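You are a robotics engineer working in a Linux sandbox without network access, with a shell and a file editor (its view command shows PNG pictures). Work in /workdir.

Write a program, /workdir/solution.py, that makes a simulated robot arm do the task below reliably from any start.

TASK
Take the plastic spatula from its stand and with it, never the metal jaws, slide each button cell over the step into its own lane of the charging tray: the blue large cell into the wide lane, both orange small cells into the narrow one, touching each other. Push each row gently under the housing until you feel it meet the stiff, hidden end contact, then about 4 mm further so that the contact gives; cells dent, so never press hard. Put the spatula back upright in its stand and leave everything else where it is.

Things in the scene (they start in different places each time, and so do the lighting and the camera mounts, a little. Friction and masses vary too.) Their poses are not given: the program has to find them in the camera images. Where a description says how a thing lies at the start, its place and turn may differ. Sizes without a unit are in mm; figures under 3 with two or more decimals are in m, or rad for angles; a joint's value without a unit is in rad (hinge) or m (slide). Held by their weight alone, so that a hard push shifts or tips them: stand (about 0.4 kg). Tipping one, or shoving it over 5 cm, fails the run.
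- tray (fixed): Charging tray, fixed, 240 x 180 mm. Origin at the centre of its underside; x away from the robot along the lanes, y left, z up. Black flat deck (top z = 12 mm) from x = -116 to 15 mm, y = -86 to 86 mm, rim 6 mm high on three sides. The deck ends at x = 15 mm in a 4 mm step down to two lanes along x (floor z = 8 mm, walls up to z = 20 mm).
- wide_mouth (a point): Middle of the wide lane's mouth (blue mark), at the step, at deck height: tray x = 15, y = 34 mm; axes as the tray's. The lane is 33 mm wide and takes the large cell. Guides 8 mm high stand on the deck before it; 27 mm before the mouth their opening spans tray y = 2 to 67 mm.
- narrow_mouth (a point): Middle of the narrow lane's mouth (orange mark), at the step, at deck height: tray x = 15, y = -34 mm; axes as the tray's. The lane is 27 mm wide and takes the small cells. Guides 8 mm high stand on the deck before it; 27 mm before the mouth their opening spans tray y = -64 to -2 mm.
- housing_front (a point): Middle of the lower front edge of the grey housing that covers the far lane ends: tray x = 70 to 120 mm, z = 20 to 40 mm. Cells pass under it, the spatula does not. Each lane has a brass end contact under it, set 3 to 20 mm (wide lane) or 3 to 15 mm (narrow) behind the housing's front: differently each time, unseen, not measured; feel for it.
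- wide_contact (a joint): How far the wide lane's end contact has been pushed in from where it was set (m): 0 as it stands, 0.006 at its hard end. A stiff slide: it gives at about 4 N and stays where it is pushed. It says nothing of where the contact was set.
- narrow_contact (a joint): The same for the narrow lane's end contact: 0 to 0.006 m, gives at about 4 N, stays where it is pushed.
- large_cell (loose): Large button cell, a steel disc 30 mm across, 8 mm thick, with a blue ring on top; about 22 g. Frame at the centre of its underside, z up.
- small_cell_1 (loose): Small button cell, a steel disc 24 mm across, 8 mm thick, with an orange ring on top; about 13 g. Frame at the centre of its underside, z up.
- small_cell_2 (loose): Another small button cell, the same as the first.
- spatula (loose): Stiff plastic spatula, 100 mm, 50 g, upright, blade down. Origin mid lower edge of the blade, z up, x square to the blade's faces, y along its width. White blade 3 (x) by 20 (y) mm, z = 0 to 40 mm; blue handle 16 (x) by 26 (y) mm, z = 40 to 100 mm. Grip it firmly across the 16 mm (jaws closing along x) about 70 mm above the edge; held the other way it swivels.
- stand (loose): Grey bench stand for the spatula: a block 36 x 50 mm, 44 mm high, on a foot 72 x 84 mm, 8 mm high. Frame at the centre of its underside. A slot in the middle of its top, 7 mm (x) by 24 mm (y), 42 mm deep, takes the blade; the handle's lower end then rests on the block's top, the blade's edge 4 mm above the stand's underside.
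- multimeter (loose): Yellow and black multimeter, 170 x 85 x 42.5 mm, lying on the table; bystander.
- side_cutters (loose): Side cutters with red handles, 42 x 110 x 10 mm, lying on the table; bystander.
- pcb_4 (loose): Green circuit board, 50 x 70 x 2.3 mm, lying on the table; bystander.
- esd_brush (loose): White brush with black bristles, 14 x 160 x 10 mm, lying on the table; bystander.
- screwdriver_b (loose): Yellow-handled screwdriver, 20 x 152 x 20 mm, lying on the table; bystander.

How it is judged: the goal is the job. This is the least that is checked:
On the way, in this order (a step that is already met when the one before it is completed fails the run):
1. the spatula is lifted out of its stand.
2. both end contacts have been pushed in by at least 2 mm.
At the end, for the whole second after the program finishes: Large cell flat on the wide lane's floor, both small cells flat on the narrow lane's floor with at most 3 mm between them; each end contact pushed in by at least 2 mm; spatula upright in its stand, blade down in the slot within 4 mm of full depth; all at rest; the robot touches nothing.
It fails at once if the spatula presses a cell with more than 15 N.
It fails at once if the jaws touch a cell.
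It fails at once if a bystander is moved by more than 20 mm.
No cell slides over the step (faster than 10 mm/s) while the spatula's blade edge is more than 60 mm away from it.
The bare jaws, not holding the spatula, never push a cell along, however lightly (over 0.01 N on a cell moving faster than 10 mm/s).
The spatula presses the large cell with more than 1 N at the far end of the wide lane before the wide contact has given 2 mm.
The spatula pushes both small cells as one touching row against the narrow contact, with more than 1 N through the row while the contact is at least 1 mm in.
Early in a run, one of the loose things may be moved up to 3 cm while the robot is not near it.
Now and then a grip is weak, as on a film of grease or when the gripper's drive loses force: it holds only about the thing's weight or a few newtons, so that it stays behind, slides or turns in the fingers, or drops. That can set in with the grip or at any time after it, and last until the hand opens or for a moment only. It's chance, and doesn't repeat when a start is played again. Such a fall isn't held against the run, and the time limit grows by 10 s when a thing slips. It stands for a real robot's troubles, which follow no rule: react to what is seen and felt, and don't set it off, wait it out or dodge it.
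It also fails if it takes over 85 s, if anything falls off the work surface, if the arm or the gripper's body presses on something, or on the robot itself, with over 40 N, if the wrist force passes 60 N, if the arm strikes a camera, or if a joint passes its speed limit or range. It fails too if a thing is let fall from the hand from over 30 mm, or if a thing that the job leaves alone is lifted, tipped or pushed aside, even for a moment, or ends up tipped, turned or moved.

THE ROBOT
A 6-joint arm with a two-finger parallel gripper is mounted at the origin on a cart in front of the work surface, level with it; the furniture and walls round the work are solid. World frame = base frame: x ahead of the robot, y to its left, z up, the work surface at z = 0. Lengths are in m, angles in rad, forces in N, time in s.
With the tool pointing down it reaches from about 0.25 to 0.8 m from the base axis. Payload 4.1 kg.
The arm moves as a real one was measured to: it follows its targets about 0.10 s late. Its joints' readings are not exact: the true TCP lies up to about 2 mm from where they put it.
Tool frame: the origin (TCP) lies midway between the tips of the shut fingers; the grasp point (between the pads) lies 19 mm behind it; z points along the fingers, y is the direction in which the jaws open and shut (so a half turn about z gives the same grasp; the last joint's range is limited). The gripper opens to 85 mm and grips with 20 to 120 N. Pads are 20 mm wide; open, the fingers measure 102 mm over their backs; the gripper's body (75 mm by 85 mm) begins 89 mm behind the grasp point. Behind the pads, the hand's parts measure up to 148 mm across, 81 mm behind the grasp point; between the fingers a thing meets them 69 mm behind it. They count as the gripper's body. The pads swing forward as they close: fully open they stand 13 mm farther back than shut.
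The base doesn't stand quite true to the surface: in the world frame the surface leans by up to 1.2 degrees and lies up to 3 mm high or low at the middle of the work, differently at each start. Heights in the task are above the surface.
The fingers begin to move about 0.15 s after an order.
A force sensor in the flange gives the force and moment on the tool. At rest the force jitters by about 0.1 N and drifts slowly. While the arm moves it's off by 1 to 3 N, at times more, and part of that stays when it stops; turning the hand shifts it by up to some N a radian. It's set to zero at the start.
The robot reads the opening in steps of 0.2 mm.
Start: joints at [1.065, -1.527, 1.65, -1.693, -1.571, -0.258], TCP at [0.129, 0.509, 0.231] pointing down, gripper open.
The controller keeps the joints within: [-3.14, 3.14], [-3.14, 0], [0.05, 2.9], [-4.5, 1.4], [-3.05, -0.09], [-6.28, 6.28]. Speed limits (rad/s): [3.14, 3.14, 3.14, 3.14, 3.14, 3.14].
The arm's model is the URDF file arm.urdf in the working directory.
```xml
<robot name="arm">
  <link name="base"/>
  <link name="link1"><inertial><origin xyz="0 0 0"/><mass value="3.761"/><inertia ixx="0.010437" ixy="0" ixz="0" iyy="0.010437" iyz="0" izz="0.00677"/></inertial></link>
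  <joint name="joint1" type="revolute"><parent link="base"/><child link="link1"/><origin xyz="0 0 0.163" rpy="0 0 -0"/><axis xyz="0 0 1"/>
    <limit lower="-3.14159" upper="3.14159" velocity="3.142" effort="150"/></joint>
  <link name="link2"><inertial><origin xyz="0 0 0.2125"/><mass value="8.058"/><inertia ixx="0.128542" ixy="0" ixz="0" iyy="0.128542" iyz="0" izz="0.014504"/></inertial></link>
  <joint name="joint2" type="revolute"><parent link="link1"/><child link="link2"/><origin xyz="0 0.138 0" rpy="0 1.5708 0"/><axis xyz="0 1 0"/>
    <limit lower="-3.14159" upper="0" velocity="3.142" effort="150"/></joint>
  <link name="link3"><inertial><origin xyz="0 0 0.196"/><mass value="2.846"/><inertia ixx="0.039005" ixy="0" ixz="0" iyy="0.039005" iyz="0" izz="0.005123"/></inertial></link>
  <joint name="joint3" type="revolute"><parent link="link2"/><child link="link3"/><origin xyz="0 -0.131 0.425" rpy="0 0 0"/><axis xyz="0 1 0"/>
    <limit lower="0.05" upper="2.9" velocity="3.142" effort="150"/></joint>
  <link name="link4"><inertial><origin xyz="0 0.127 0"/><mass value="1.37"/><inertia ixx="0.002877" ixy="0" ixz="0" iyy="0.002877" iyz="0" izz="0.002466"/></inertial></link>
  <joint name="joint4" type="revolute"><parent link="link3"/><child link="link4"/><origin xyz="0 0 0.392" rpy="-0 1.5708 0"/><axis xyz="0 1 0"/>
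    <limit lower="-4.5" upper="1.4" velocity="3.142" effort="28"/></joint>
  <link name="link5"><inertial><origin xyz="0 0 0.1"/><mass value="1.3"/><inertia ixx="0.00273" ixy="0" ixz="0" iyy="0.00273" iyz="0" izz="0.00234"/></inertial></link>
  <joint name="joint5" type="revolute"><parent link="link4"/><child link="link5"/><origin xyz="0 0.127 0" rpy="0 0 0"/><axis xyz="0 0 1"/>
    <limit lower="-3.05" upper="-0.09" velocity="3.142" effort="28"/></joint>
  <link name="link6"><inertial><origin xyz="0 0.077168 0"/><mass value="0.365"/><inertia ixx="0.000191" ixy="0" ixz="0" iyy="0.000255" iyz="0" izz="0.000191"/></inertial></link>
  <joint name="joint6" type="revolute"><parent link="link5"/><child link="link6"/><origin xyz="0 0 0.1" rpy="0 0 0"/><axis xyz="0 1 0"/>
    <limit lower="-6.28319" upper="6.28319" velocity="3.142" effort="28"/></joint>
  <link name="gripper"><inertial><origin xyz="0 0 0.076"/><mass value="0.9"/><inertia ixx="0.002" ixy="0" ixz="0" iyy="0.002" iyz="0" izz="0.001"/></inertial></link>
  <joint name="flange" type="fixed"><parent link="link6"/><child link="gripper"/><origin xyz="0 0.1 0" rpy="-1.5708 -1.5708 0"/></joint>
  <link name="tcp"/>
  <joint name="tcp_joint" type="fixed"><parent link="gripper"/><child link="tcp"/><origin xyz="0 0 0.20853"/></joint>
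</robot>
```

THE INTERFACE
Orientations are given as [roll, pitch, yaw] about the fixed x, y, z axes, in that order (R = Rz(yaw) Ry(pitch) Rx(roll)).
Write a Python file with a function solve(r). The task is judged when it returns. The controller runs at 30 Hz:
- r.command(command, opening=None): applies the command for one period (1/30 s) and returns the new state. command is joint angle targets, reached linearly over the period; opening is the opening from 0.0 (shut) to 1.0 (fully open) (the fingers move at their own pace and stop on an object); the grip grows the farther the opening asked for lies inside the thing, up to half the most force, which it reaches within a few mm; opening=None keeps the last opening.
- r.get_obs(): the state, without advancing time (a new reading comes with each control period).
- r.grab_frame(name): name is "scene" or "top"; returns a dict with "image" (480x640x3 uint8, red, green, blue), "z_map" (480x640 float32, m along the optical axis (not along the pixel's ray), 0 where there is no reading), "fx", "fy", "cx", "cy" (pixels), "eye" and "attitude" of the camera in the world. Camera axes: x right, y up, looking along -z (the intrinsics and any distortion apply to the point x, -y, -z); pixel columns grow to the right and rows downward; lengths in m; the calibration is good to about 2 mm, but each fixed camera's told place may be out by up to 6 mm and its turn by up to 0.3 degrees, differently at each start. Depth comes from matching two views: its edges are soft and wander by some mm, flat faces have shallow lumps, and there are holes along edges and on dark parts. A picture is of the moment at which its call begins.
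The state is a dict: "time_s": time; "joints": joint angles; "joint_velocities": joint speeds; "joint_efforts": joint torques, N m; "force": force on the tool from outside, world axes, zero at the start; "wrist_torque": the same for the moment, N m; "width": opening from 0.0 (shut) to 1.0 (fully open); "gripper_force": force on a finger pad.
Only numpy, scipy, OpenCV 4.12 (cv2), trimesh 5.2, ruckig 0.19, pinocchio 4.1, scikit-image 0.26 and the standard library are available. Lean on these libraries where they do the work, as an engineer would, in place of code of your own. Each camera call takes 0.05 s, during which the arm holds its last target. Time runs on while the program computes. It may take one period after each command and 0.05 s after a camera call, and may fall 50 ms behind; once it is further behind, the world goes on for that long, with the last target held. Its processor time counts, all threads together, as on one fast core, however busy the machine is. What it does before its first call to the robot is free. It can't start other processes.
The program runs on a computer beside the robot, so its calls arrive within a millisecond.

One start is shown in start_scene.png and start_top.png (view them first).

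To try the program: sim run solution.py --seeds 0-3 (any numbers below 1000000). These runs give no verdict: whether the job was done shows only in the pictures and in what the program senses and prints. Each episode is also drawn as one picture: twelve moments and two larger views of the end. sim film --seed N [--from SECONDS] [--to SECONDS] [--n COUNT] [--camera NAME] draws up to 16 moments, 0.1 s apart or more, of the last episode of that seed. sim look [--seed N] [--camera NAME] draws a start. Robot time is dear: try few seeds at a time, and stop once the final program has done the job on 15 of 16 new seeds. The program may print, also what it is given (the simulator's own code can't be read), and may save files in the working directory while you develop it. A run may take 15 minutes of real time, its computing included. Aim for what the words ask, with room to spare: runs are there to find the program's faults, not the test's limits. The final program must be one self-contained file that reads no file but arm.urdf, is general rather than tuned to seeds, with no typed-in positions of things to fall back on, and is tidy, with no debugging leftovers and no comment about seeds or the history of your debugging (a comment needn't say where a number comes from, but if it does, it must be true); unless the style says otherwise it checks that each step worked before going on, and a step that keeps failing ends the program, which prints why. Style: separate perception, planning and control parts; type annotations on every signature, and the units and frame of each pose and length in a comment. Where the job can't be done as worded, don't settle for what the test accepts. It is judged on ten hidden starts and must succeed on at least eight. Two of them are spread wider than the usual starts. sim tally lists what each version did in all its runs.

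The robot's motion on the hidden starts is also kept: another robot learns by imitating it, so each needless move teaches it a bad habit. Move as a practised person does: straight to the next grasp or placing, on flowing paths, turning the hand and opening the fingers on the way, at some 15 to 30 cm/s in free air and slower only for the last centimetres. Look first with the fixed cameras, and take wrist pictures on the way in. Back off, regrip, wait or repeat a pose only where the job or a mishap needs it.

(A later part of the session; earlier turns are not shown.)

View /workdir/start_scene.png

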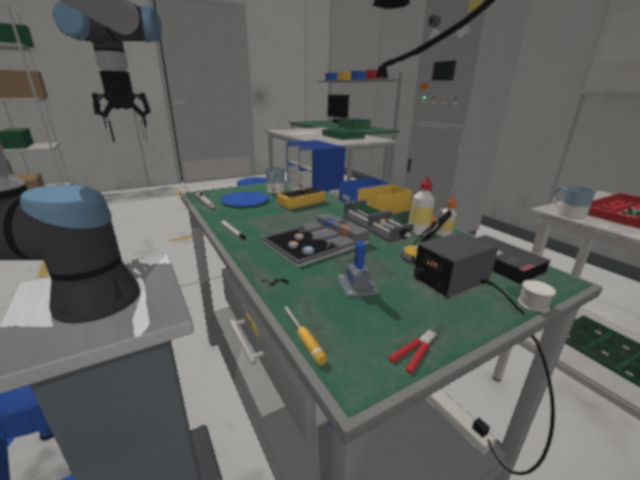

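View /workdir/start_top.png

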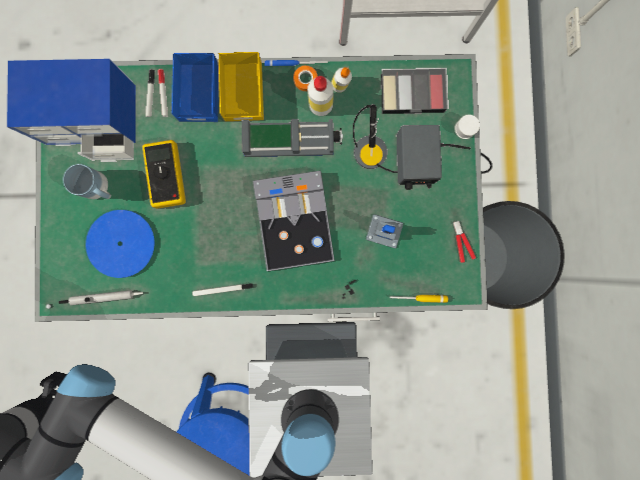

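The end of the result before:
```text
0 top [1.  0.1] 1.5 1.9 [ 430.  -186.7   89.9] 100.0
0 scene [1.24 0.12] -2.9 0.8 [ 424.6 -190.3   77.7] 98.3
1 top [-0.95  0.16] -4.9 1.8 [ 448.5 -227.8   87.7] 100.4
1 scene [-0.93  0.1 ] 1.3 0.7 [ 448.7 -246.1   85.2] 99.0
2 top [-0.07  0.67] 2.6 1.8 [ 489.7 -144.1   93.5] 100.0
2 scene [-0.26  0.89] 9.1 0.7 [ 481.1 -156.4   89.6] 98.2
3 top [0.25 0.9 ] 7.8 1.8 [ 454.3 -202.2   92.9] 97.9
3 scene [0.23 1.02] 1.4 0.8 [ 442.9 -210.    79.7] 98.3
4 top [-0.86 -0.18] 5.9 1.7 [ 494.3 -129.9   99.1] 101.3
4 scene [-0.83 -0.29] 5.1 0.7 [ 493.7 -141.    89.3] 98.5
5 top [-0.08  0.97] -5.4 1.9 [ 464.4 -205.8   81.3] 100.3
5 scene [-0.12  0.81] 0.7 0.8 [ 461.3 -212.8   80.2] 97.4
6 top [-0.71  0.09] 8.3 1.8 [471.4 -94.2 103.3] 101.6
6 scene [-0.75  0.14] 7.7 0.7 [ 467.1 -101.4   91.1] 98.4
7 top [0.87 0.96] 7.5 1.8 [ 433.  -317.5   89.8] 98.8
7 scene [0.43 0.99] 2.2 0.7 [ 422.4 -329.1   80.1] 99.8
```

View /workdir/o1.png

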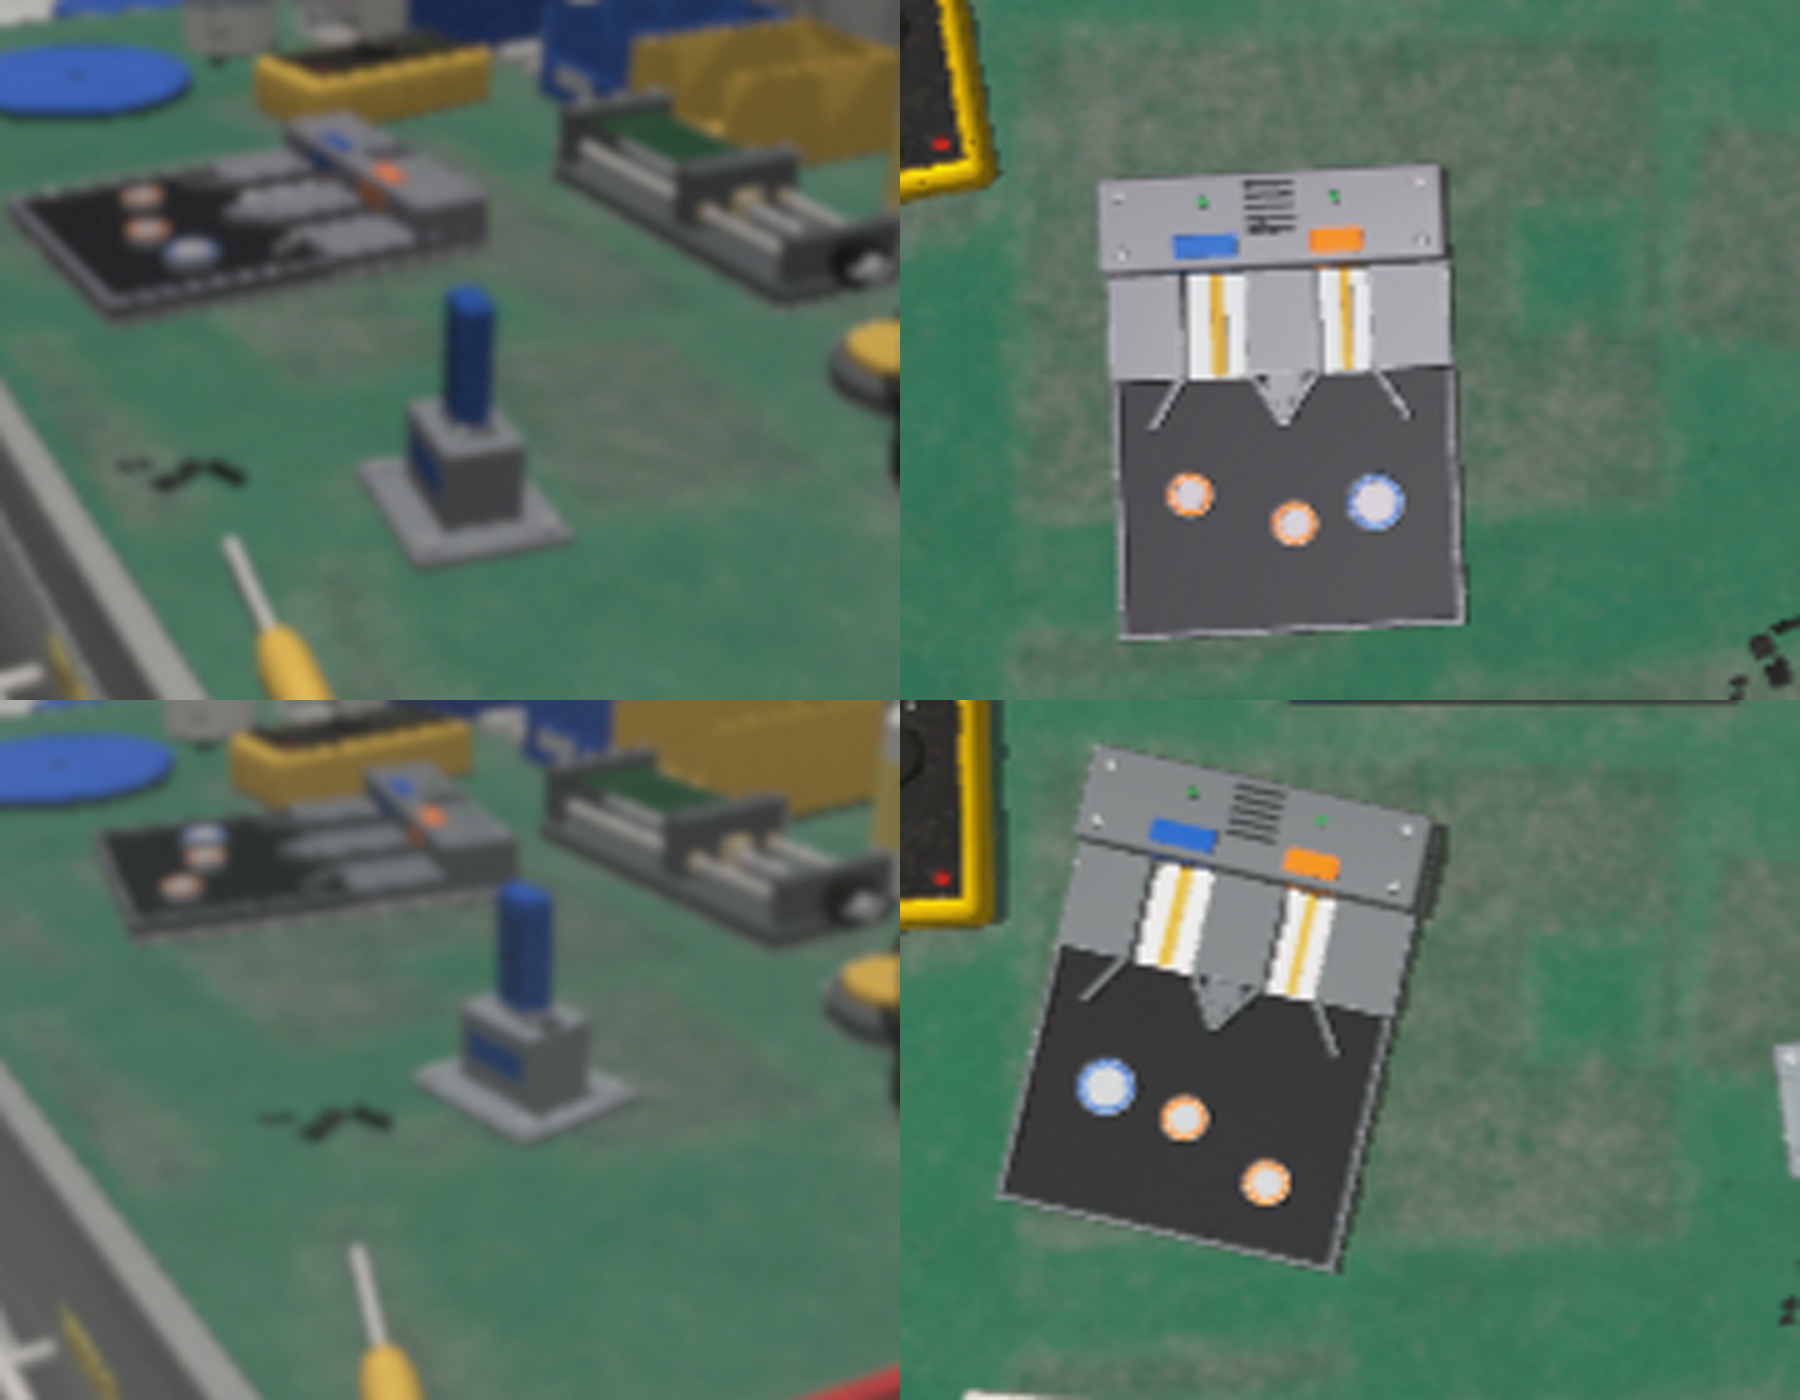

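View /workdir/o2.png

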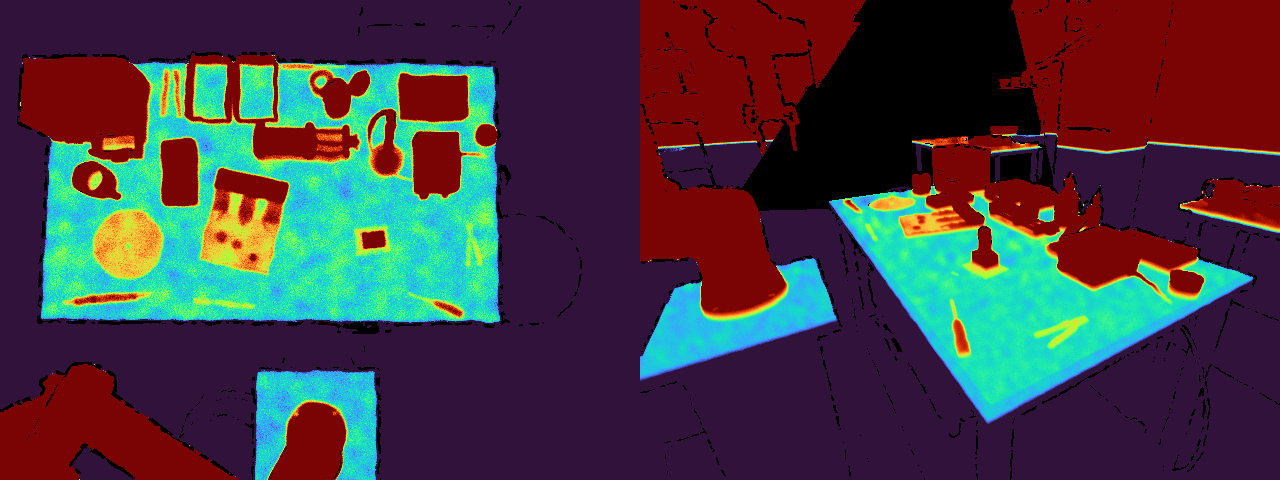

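```bash
cd /workdir; mkdir -p d2; cat > exp1.py <<'E'
import numpy as np, pickle, os, cv2, pinocchio as pin
from scipy.spatial.transform import Rotation as Ro
M=pin.buildModelFromUrdf('arm.urdf'); D=M.createData(); F=M.getFrameId('tcp')
def fk(q):
    pin.framesForwardKinematics(M,D,q); return D.oMf[F].copy()
def ik(p,R,q):
    q=q.copy()
    for _ in range(10):
        T=fk(q); e=np.r_[p-T.translation,pin.log3(R@T.rotation.T)]
        if np.abs(e).max()<1e-6: break
        q+=np.linalg.solve(pin.computeFrameJacobian(M,D,q,F,pin.LOCAL_WORLD_ALIGNED),e)
    return q
def Rd(a):
    y=np.array([np.cos(a),np.sin(a),0]);z=np.array([0,0,-1.]);return np.c_[np.cross(y,z),y,z]
def solve(r):
    o=r.get_obs(); S={'q':o['joints'].copy()}; T=fk(S['q']); print(T)
    S['p']=T.translation.copy(); S['a']=np.arctan2(T.rotation[1,1],T.rotation[0,1]); a0=np.round(S['a']/np.pi)*np.pi
    log=[];fr=[]
    def shot():
        fr.append((r.get_obs(),r.grab_frame('top'),r.grab_frame('scene')))
    def go(p,a,dur,op=None,lin=False,hold=10):
        p=np.array(p);n=int(dur*30)
        for i in list(range(1,n+1))+[n]*hold:
            s=i/n
            if not lin: s=s**3*(10-15*s+6*s*s)
            pp=S['p']+(p-S['p'])*s
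            S['q']=ik(pp,Rd(S['a']+(a-S['a'])*s),S['q']); o=r.command(S['q'],op); log.append((o,pp,fk(o['joints']).translation))
        S['p']=p;S['a']=a
    shot()
    go([.45,-.2,.16],a0,3,.55);shot()
    go([.45,-.2,.13],a0+.4,1);shot()
    go([.45,.1,.13],a0,1.5,0.19);shot()
    go([.45,.1,.08],a0,1);shot()
    go([.48,.1,.08],a0,3,lin=True)
    go([.53,.1,.08],a0,2,lin=True);shot()
    go([.45,.1,.08],a0+1.3,1.5);shot()
    go([.45,.1,.07],a0+1.3,1.5,lin=True)
    pickle.dump((log,fr),open(f'd2/e{int(fr[0][1]["eye"][0]*1e5)}.pkl','wb'))
E
sim run exp1.py --seeds 0-2; ls d2 pics
```

```text
seed 0: ran (19.17 s)
  peaks (forces smoothed over 0.04 s; joint_speed as a share of its limit): {'wrist_N': 0.96, 'joint_speed': 0.53}
  printed:
      R =
        0.245218     0.969468  -7.0605e-05
        0.969468    -0.245218 -0.000142352
    -0.000155319  -3.3542e-05           -1
      p = 0.128763 0.508928  0.23113
seed 1: ran (19.17 s)
  peaks (forces smoothed over 0.04 s; joint_speed as a share of its limit): {'wrist_N': 0.97, 'joint_speed': 0.53}
  printed:
      R =
        0.245276     0.969453 -5.20233e-05
        0.969453    -0.245276 -8.40543e-05
    -9.42467e-05 -2.98176e-05           -1
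      p = 0.128762 0.508959 0.231145
seed 2: ran (19.17 s)
  peaks (forces smoothed over 0.04 s; joint_speed as a share of its limit): {'wrist_N': 0.95, 'joint_speed': 0.53}
  printed:
      R =
        0.245265     0.969456 -4.96023e-05
        0.969456    -0.245265 -0.000153986
    -0.000161448   -1.032e-05           -1
      p = 0.128744 0.508941 0.231129
seed 0 drawn, picture: /workdir/pics/film_11_0.png
seed 1 drawn, picture: /workdir/pics/film_11_1.png
seed 2 drawn, picture: /workdir/pics/film_11_2.png
3 run
d2:
e37743.pkl
e39671.pkl
e41842.pkl

pics:
film_11_0.png
film_11_1.png
film_11_2.png
```

```bash
cd /workdir; python -c "import matplotlib; print(matplotlib.__version__)"; cat > plot.py <<'E'
import numpy as np, cv2
def plot(panels,t,name,W=1600,H=230):
    out=[]
    for lab,Y in panels:
        Y=np.asarray(Y,float).reshape(len(t),-1); im=np.full((H,W,3),255,np.uint8); lo,hi=np.nanmin(Y),np.nanmax(Y)+1e-9
        X=((t-t[0])/(t[-1]-t[0])*(W-70)+60)
        for s in np.arange(np.ceil(t[0]),t[-1]):
            x=int(np.interp(s,t,X)); cv2.line(im,(x,0),(x,H),(225,225,225)); cv2.putText(im,str(int(s)),(x,H-2),0,.35,(0,0,0))
        for v in np.linspace(lo,hi,5):
            y=int(H-15-(v-lo)/(hi-lo)*(H-30)); cv2.line(im,(60,y),(W,y),(225,225,225)); cv2.putText(im,f'{v:.2f}',(0,y),0,.4,(0,0,0))
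        for j in range(Y.shape[1]):
            cv2.polylines(im,[np.c_[X,H-15-(np.nan_to_num(Y[:,j],nan=lo)-lo)/(hi-lo)*(H-30)].astype(np.int32)],False,[(0,0,255),(0,160,0),(255,0,0),(0,0,0)][j%4],1)
        cv2.putText(im,lab,(70,12),0,.5,(0,0,0)); out.append(im)
    cv2.imwrite(name,np.vstack(out))
E
cat > v.py <<'E'
import numpy as np, pickle, cv2,glob
from plot import plot
pan=[]
for fn in sorted(glob.glob('d2/e*')):
    log,fr=pickle.load(open(fn,'rb'))
    t=np.array([l[0]['time_s'] for l in log])
    pan.append(('F',[l[0]['force'] for l in log]))
pan.append(('M',[l[0]['wrist_torque'] for l in log]))
pan.append(('p',[l[2] for l in log]))
pan.append(('err',np.clip([(l[2]-l[1])*1e3 for l in log],-3,3)))
plot(pan,t,'o1.png')
ims=[np.hstack([cv2.resize(f[1]['image'][120:400,180:480,::-1],None,fx=1.5,fy=1.5),cv2.resize(f[2]['image'][40:320,200:500,::-1],None,fx=1.5,fy=1.5)]) for f in fr[1:]]
cv2.imwrite('o2.png',np.vstack([np.hstack(ims[i:i+2]) for i in (0,2,4)]))
E
python v.py
```

View /workdir/o1.png

View /workdir/o2.png

View /workdir/pics/film_11_0.png

```text
Traceback (most recent call last):
  File "<string>", line 1, in <module>
    import matplotlib; print(matplotlib.__version__)
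    ^^^^^^^^^^^^^^^^^
ModuleNotFoundError: No module named 'matplotlib'
```

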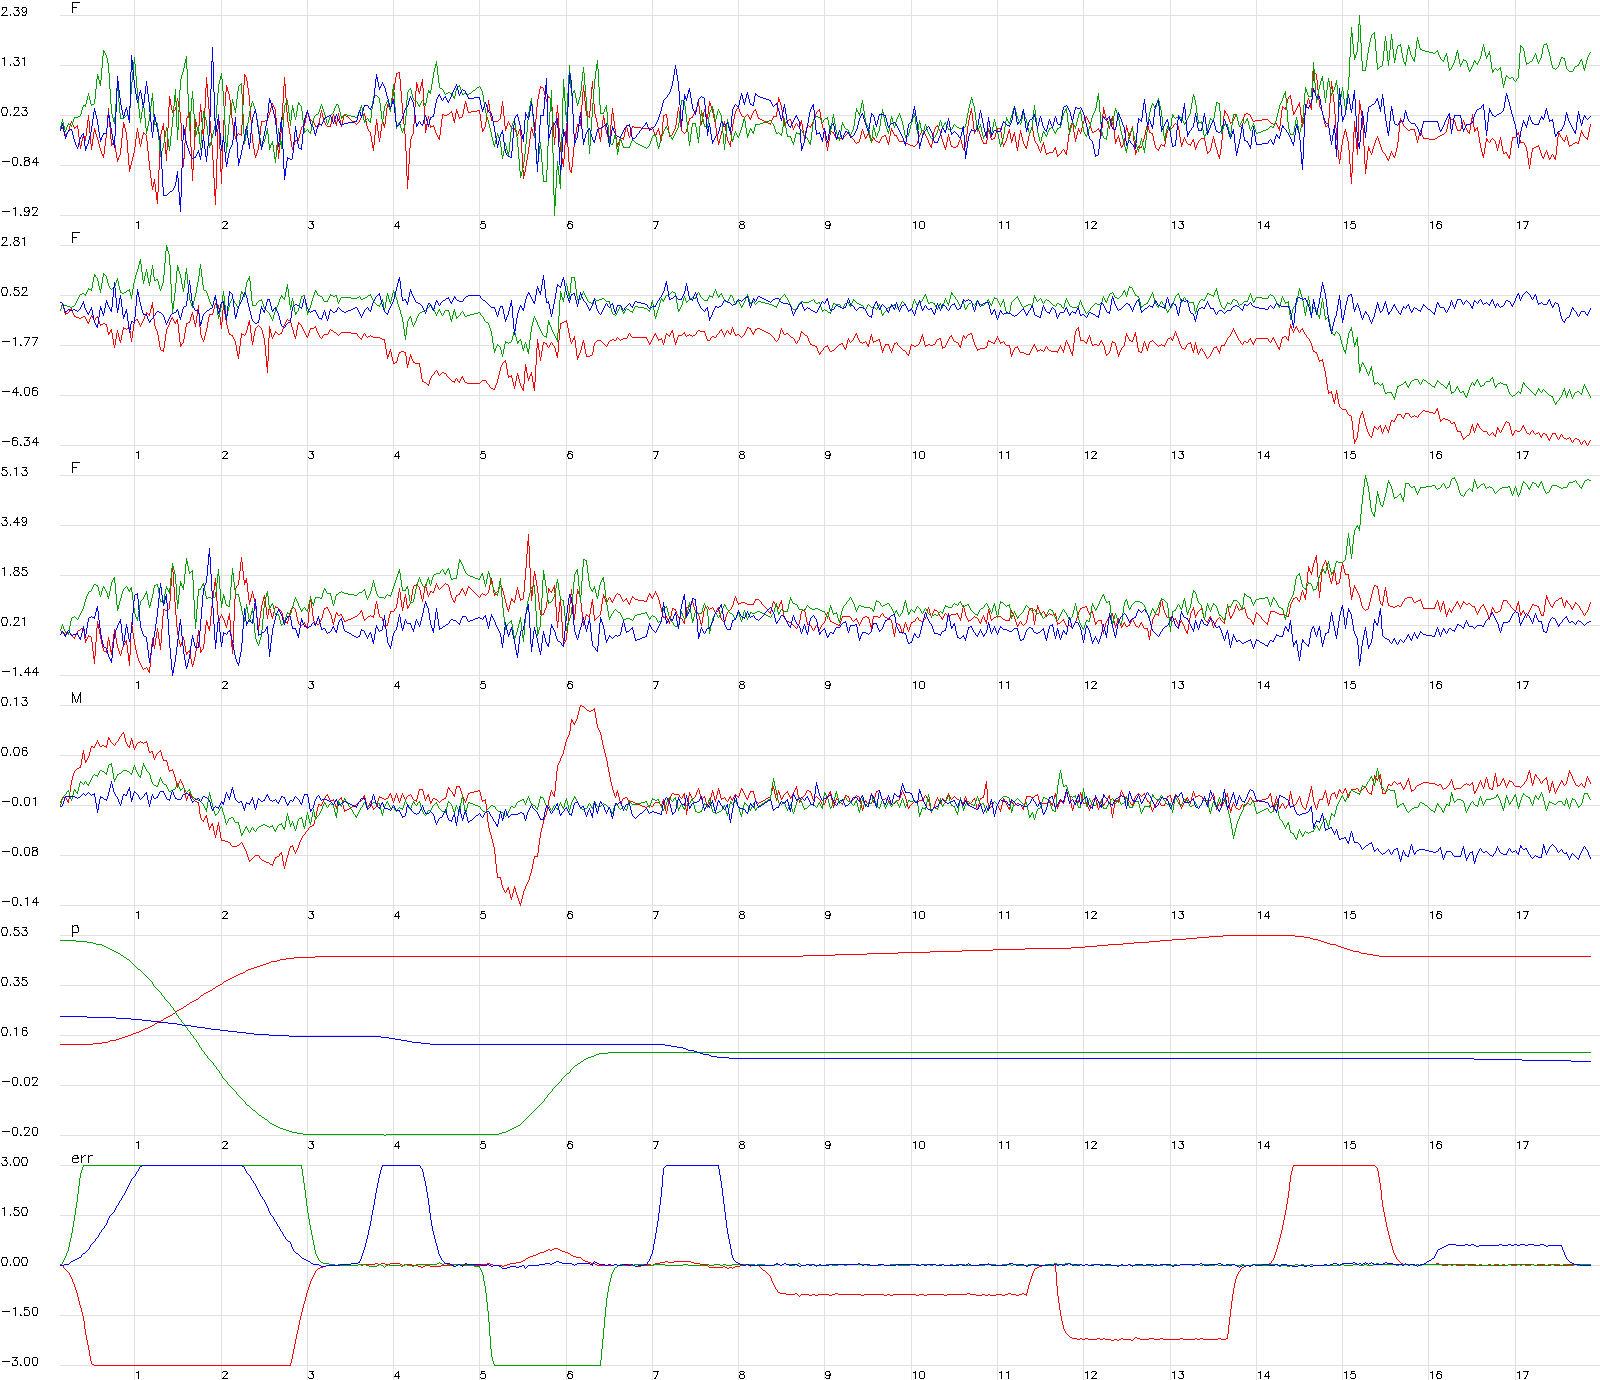

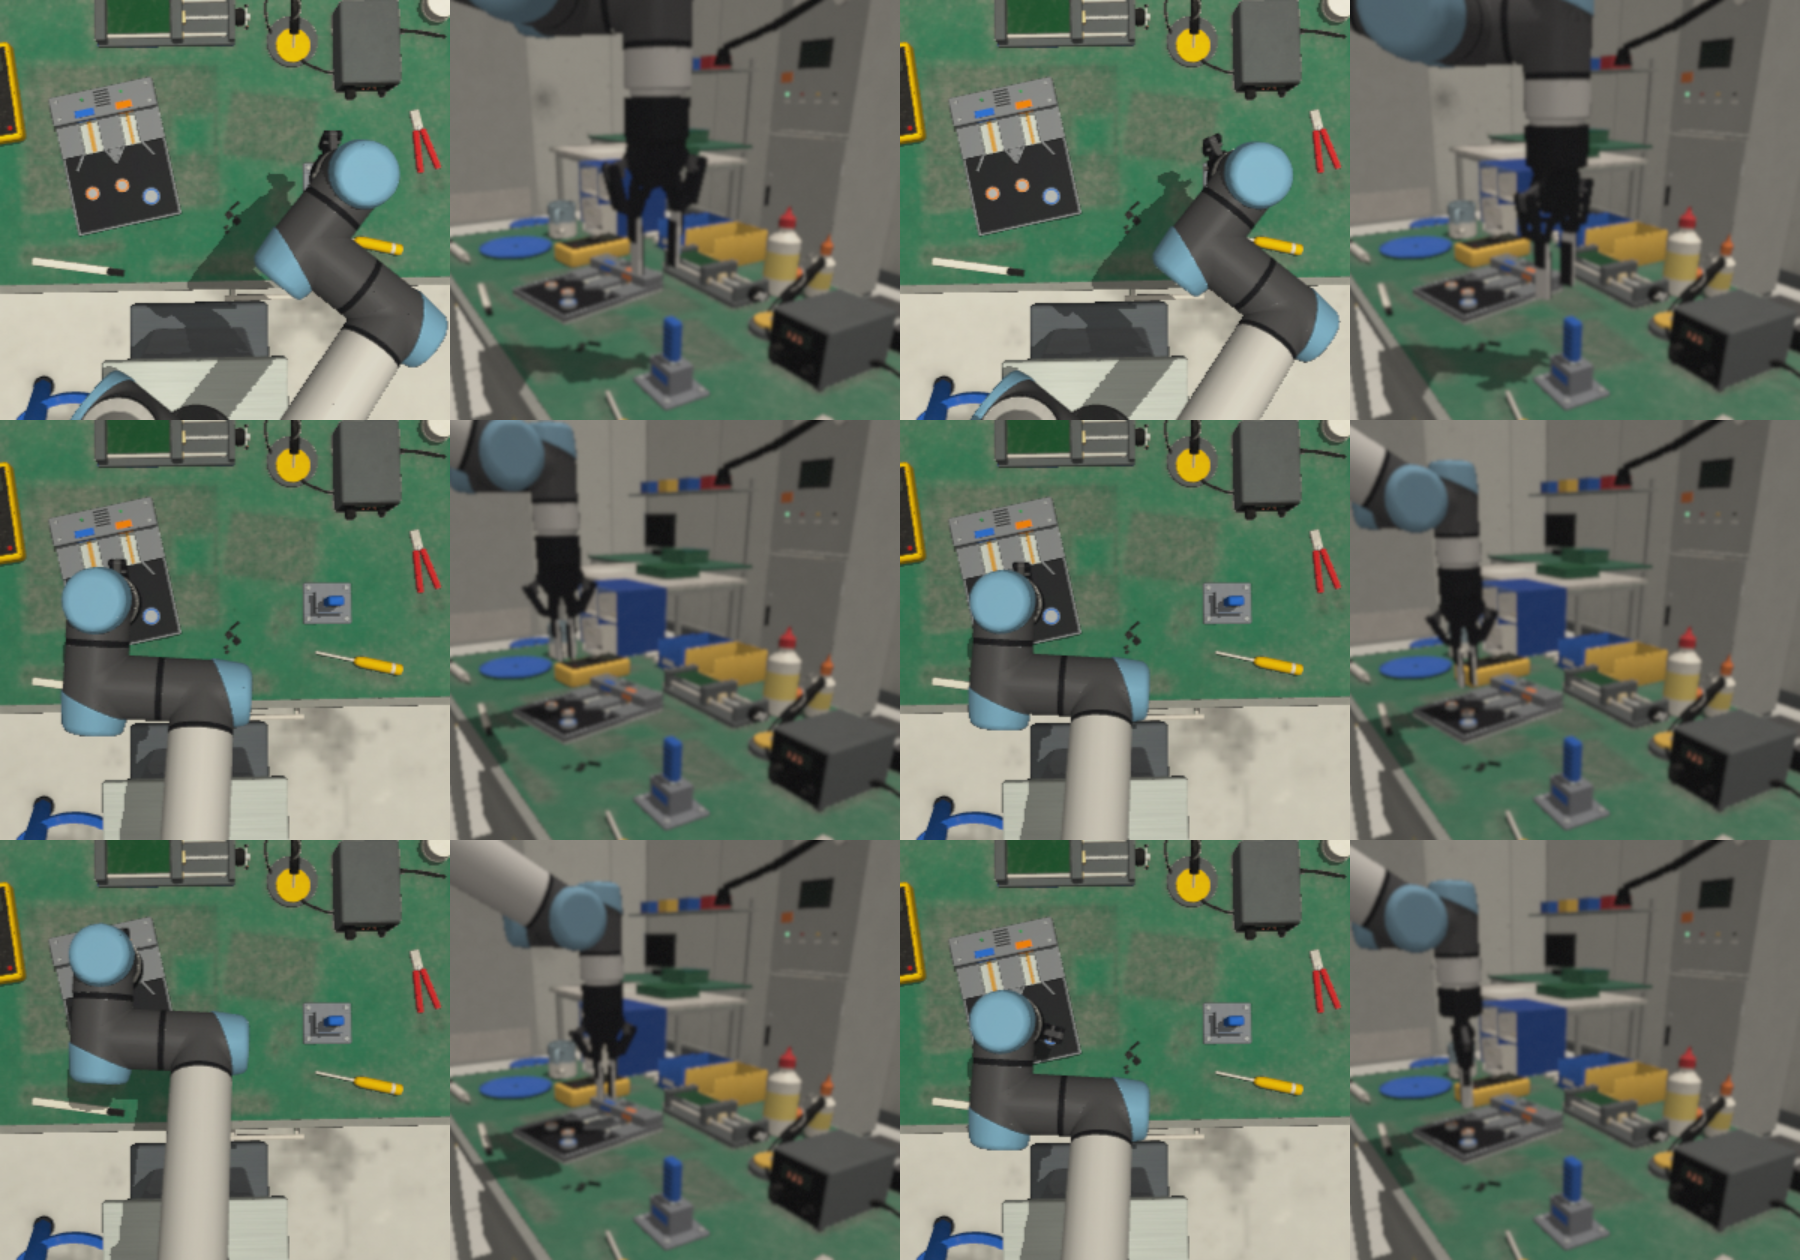

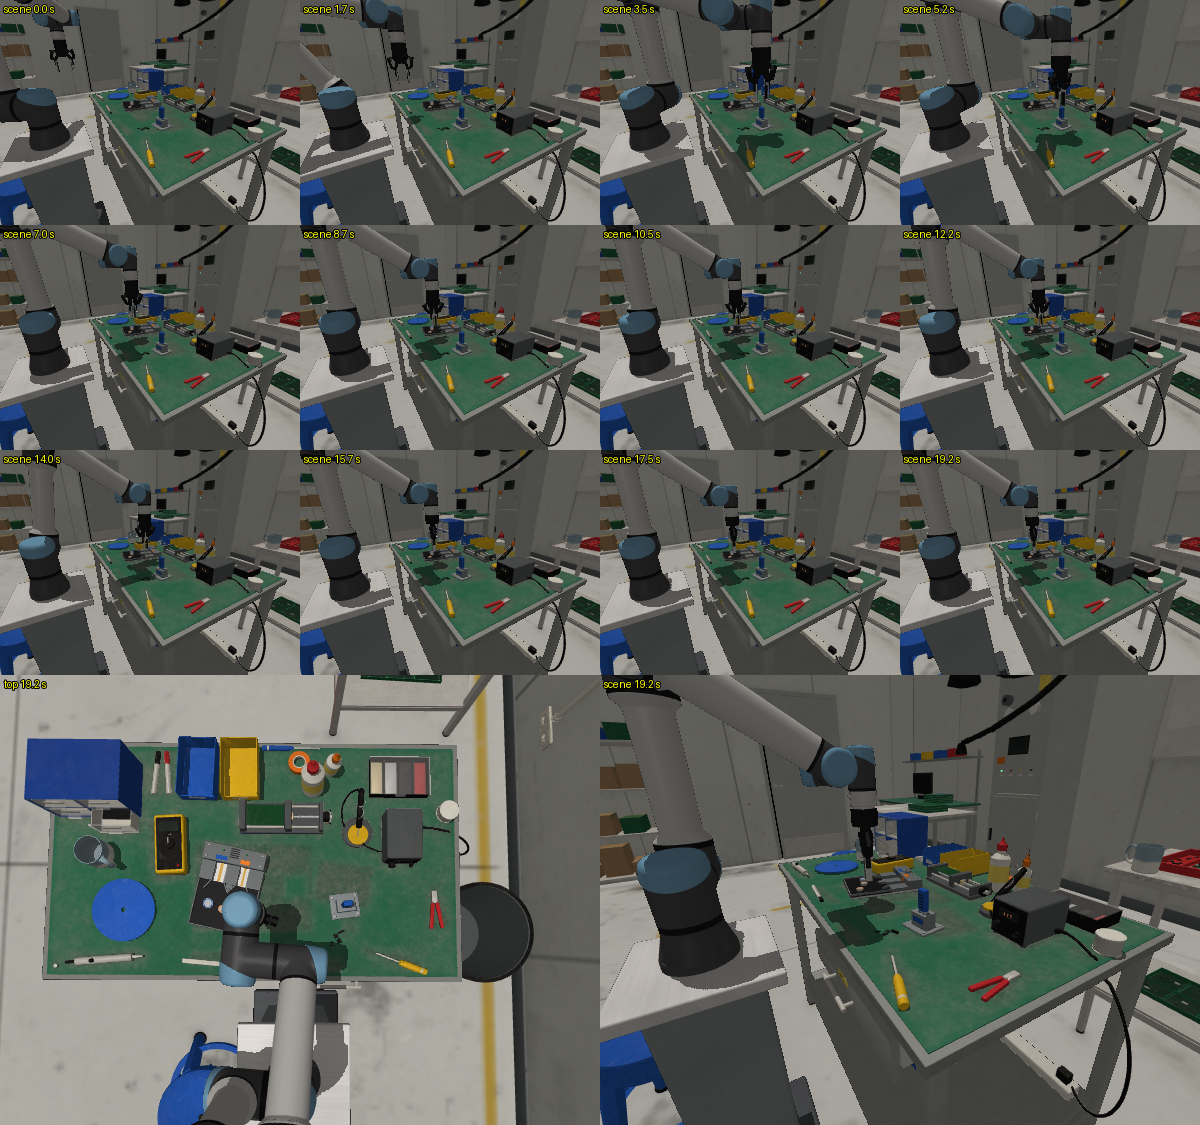

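```bash
cd /workdir; cat > v.py <<'E'
import numpy as np, pickle, cv2,glob
from exp1 import fk
from scipy.optimize import least_squares
from scipy.spatial.transform import Rotation as Ro
np.set_printoptions(precision=1,suppress=True,linewidth=200)
def cloud(f):
    v,u=np.mgrid[:480,:640];z=f['z_map']
    p=np.stack([(u-f['cx'])/f['fx']*z,-(v-f['cy'])/f['fy']*z,-z],-1)
    return p@Ro.from_euler('xyz',f['attitude']).as_matrix().T+f['eye']
ims=[];caps=[]
for fn in sorted(glob.glob('d2/e*')):
    log,fr=pickle.load(open(fn,'rb'));print(fn)
    for i,(o,t,s) in enumerate(fr):
        T=fk(o['joints']); P=(cloud(s)-T.translation)*1e3
        m=(np.hypot(P[...,0],P[...,1])<60)&(P[...,2]>205)&(P[...,2]<245)&(s['z_map']>0)
        Q=P[m]; r=least_squares(lambda c:np.hypot(Q[:,0]-c[0],Q[:,1]-c[1])-c[2],[0,0,38],loss='cauchy',f_scale=1)
        r2=least_squares(lambda c:np.hypot(Q[:,0]-c[0],Q[:,1]-c[1])-38,[0,0],loss='cauchy',f_scale=1)
        line=f'{i} scene {r.x} {r2.x} n={len(Q)} '
        if i in(1,3):
            im=np.full((1000,300,3),255,np.uint8); m=(np.hypot(P[...,0],P[...,1])<75)&(P[...,2]>-10)&(s['z_map']>0)
            for p,c in zip(P[m],s['image'][m]): cv2.circle(im,(int(np.hypot(*(p[:2]-r2.x))*4),int(980-p[2]*2.4)),1,[int(x) for x in c[::-1]])
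            for z in range(0,400,50): cv2.line(im,(0,int(980-z*2.4)),(300,int(980-z*2.4)),(0,0,255))
            for z in range(0,80,10): cv2.line(im,(z*4,0),(z*4,1000),(0,200,0))
            ims.append(im)
        if i:
            P=(cloud(t)-T.translation)*1e3; h=cv2.cvtColor(t['image'],cv2.COLOR_RGB2HSV)
            m=(np.hypot(P[...,0],P[...,1])<20)&(P[...,2]>300); zt=np.median(P[m][:,2])
            v,u=np.nonzero(m);u0,v0=int(u.mean()),int(v.mean())
            b=((h[...,0]>90)&(h[...,0]<110)&(h[...,1]>50)).astype(np.uint8); n,lab,st,ce=cv2.connectedComponentsWithStats(b); k=lab[v0,u0]
            d=Ro.from_euler('xyz',t['attitude']).apply([(ce[k,0]-t['cx'])/t['fx'],-(ce[k,1]-t['cy'])/t['fy'],-1])
            zz=T.translation[2]+zt/1e3-.01
            c=t['eye']+d*(zz-t['eye'][2])/d[2]
            line+=f'top z {zt:.1f} {(c-T.translation)[:2]*1e3} area {st[k,4]}'
            if i in (1,3,5): caps.append(cv2.resize(t['image'][v0-35:v0+35,u0-35:u0+35,::-1],None,fx=6,fy=6,interpolation=cv2.INTER_NEAREST))
        print(line)
cv2.imwrite('o1.png',np.hstack(ims));cv2.imwrite('o2.png',np.vstack([np.hstack(caps[i:i+3]) for i in (0,3,6)]))
E
python v.py
```

View /workdir/o1.png

View /workdir/o2.png

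```text
d2/e37743.pkl
0 scene [-4.8 -6.3 33.4] [-4.2 -0.8] n=392 
1 scene [-3.6  1.  37.5] [-3.3  1.4] n=1089 top z 369.0 [1.7 4.6] area 1648
2 scene [-3.3  1.  37.8] [-3.1  1.2] n=1031 top z 368.6 [1.7 4.5] area 1527
3 scene [-2.9  1.4 38.9] [-3.3  0.4] n=498 top z 369.8 [ 1.5 -2. ] area 1565
4 scene [-4.3  0.3 37.7] [-4.2  0.6] n=453 top z 369.7 [ 1.5 -1.7] area 1402
5 scene [-3.1  1.5 38.3] [-3.2  1.2] n=428 top z 369.5 [ 0.7 -1.3] area 1373
6 scene [-4.   0.4 37.5] [-3.8  1. ] n=448 top z 369.8 [ 1.3 -1.4] area 1395
d2/e39671.pkl
0 scene [ 4.8 -7.7 33.1] [ 5.5 -2.2] n=375 
1 scene [ 0.5 -4.8 36.4] [ 1.6 -3.1] n=1090 top z 363.1 [2.  3.8] area 1751
2 scene [ 1.2 -3.9 37.3] [ 1.6 -3.3] n=1043 top z 363.1 [1.9 3.8] area 1623
3 scene [ 1.9 -3.1 38.3] [ 1.7 -3.5] n=504 top z 363.2 [ 2.5 -1. ] area 1665
4 scene [ 3.3 -0.1 40.7] [ 1.6 -2.7] n=461 top z 363.5 [ 2.4 -1. ] area 1481
5 scene [ 1.8 -4.5 36.3] [ 2.8 -2.7] n=423 top z 362.7 [2.8 0.4] area 1481
6 scene [ 3.8 -0.9 39.9] [ 2.6 -2.7] n=472 top z 363.0 [ 2.4 -0.8] area 1477
d2/e41842.pkl
0 scene [ -0.8 -10.1  34. ] [-1.1 -5.3] n=421 
1 scene [ 0.2 -4.4 36.3] [ 1.3 -2.8] n=1196 top z 359.1 [-4.3  9.1] area 1722
2 scene [ 1.4 -3.5 37.3] [ 1.9 -2.7] n=1134 top z 359.4 [-4.4  9.2] area 1607
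3 scene [ 0.  -5.3 36.7] [ 0.7 -3.7] n=552 top z 359.7 [-5.   3.7] area 1665
4 scene [ 0.4 -4.7 37. ] [ 0.8 -3.6] n=524 top z 360.0 [-5.   4.1] area 1492
5 scene [ 1.8 -3.  39.1] [ 1.3 -4.2] n=456 top z 359.4 [-6.   4.5] area 1451
6 scene [ 0.9 -5.3 36.1] [ 1.6 -3.1] n=517 top z 360.4 [-5.2  4.2] area 1487
```

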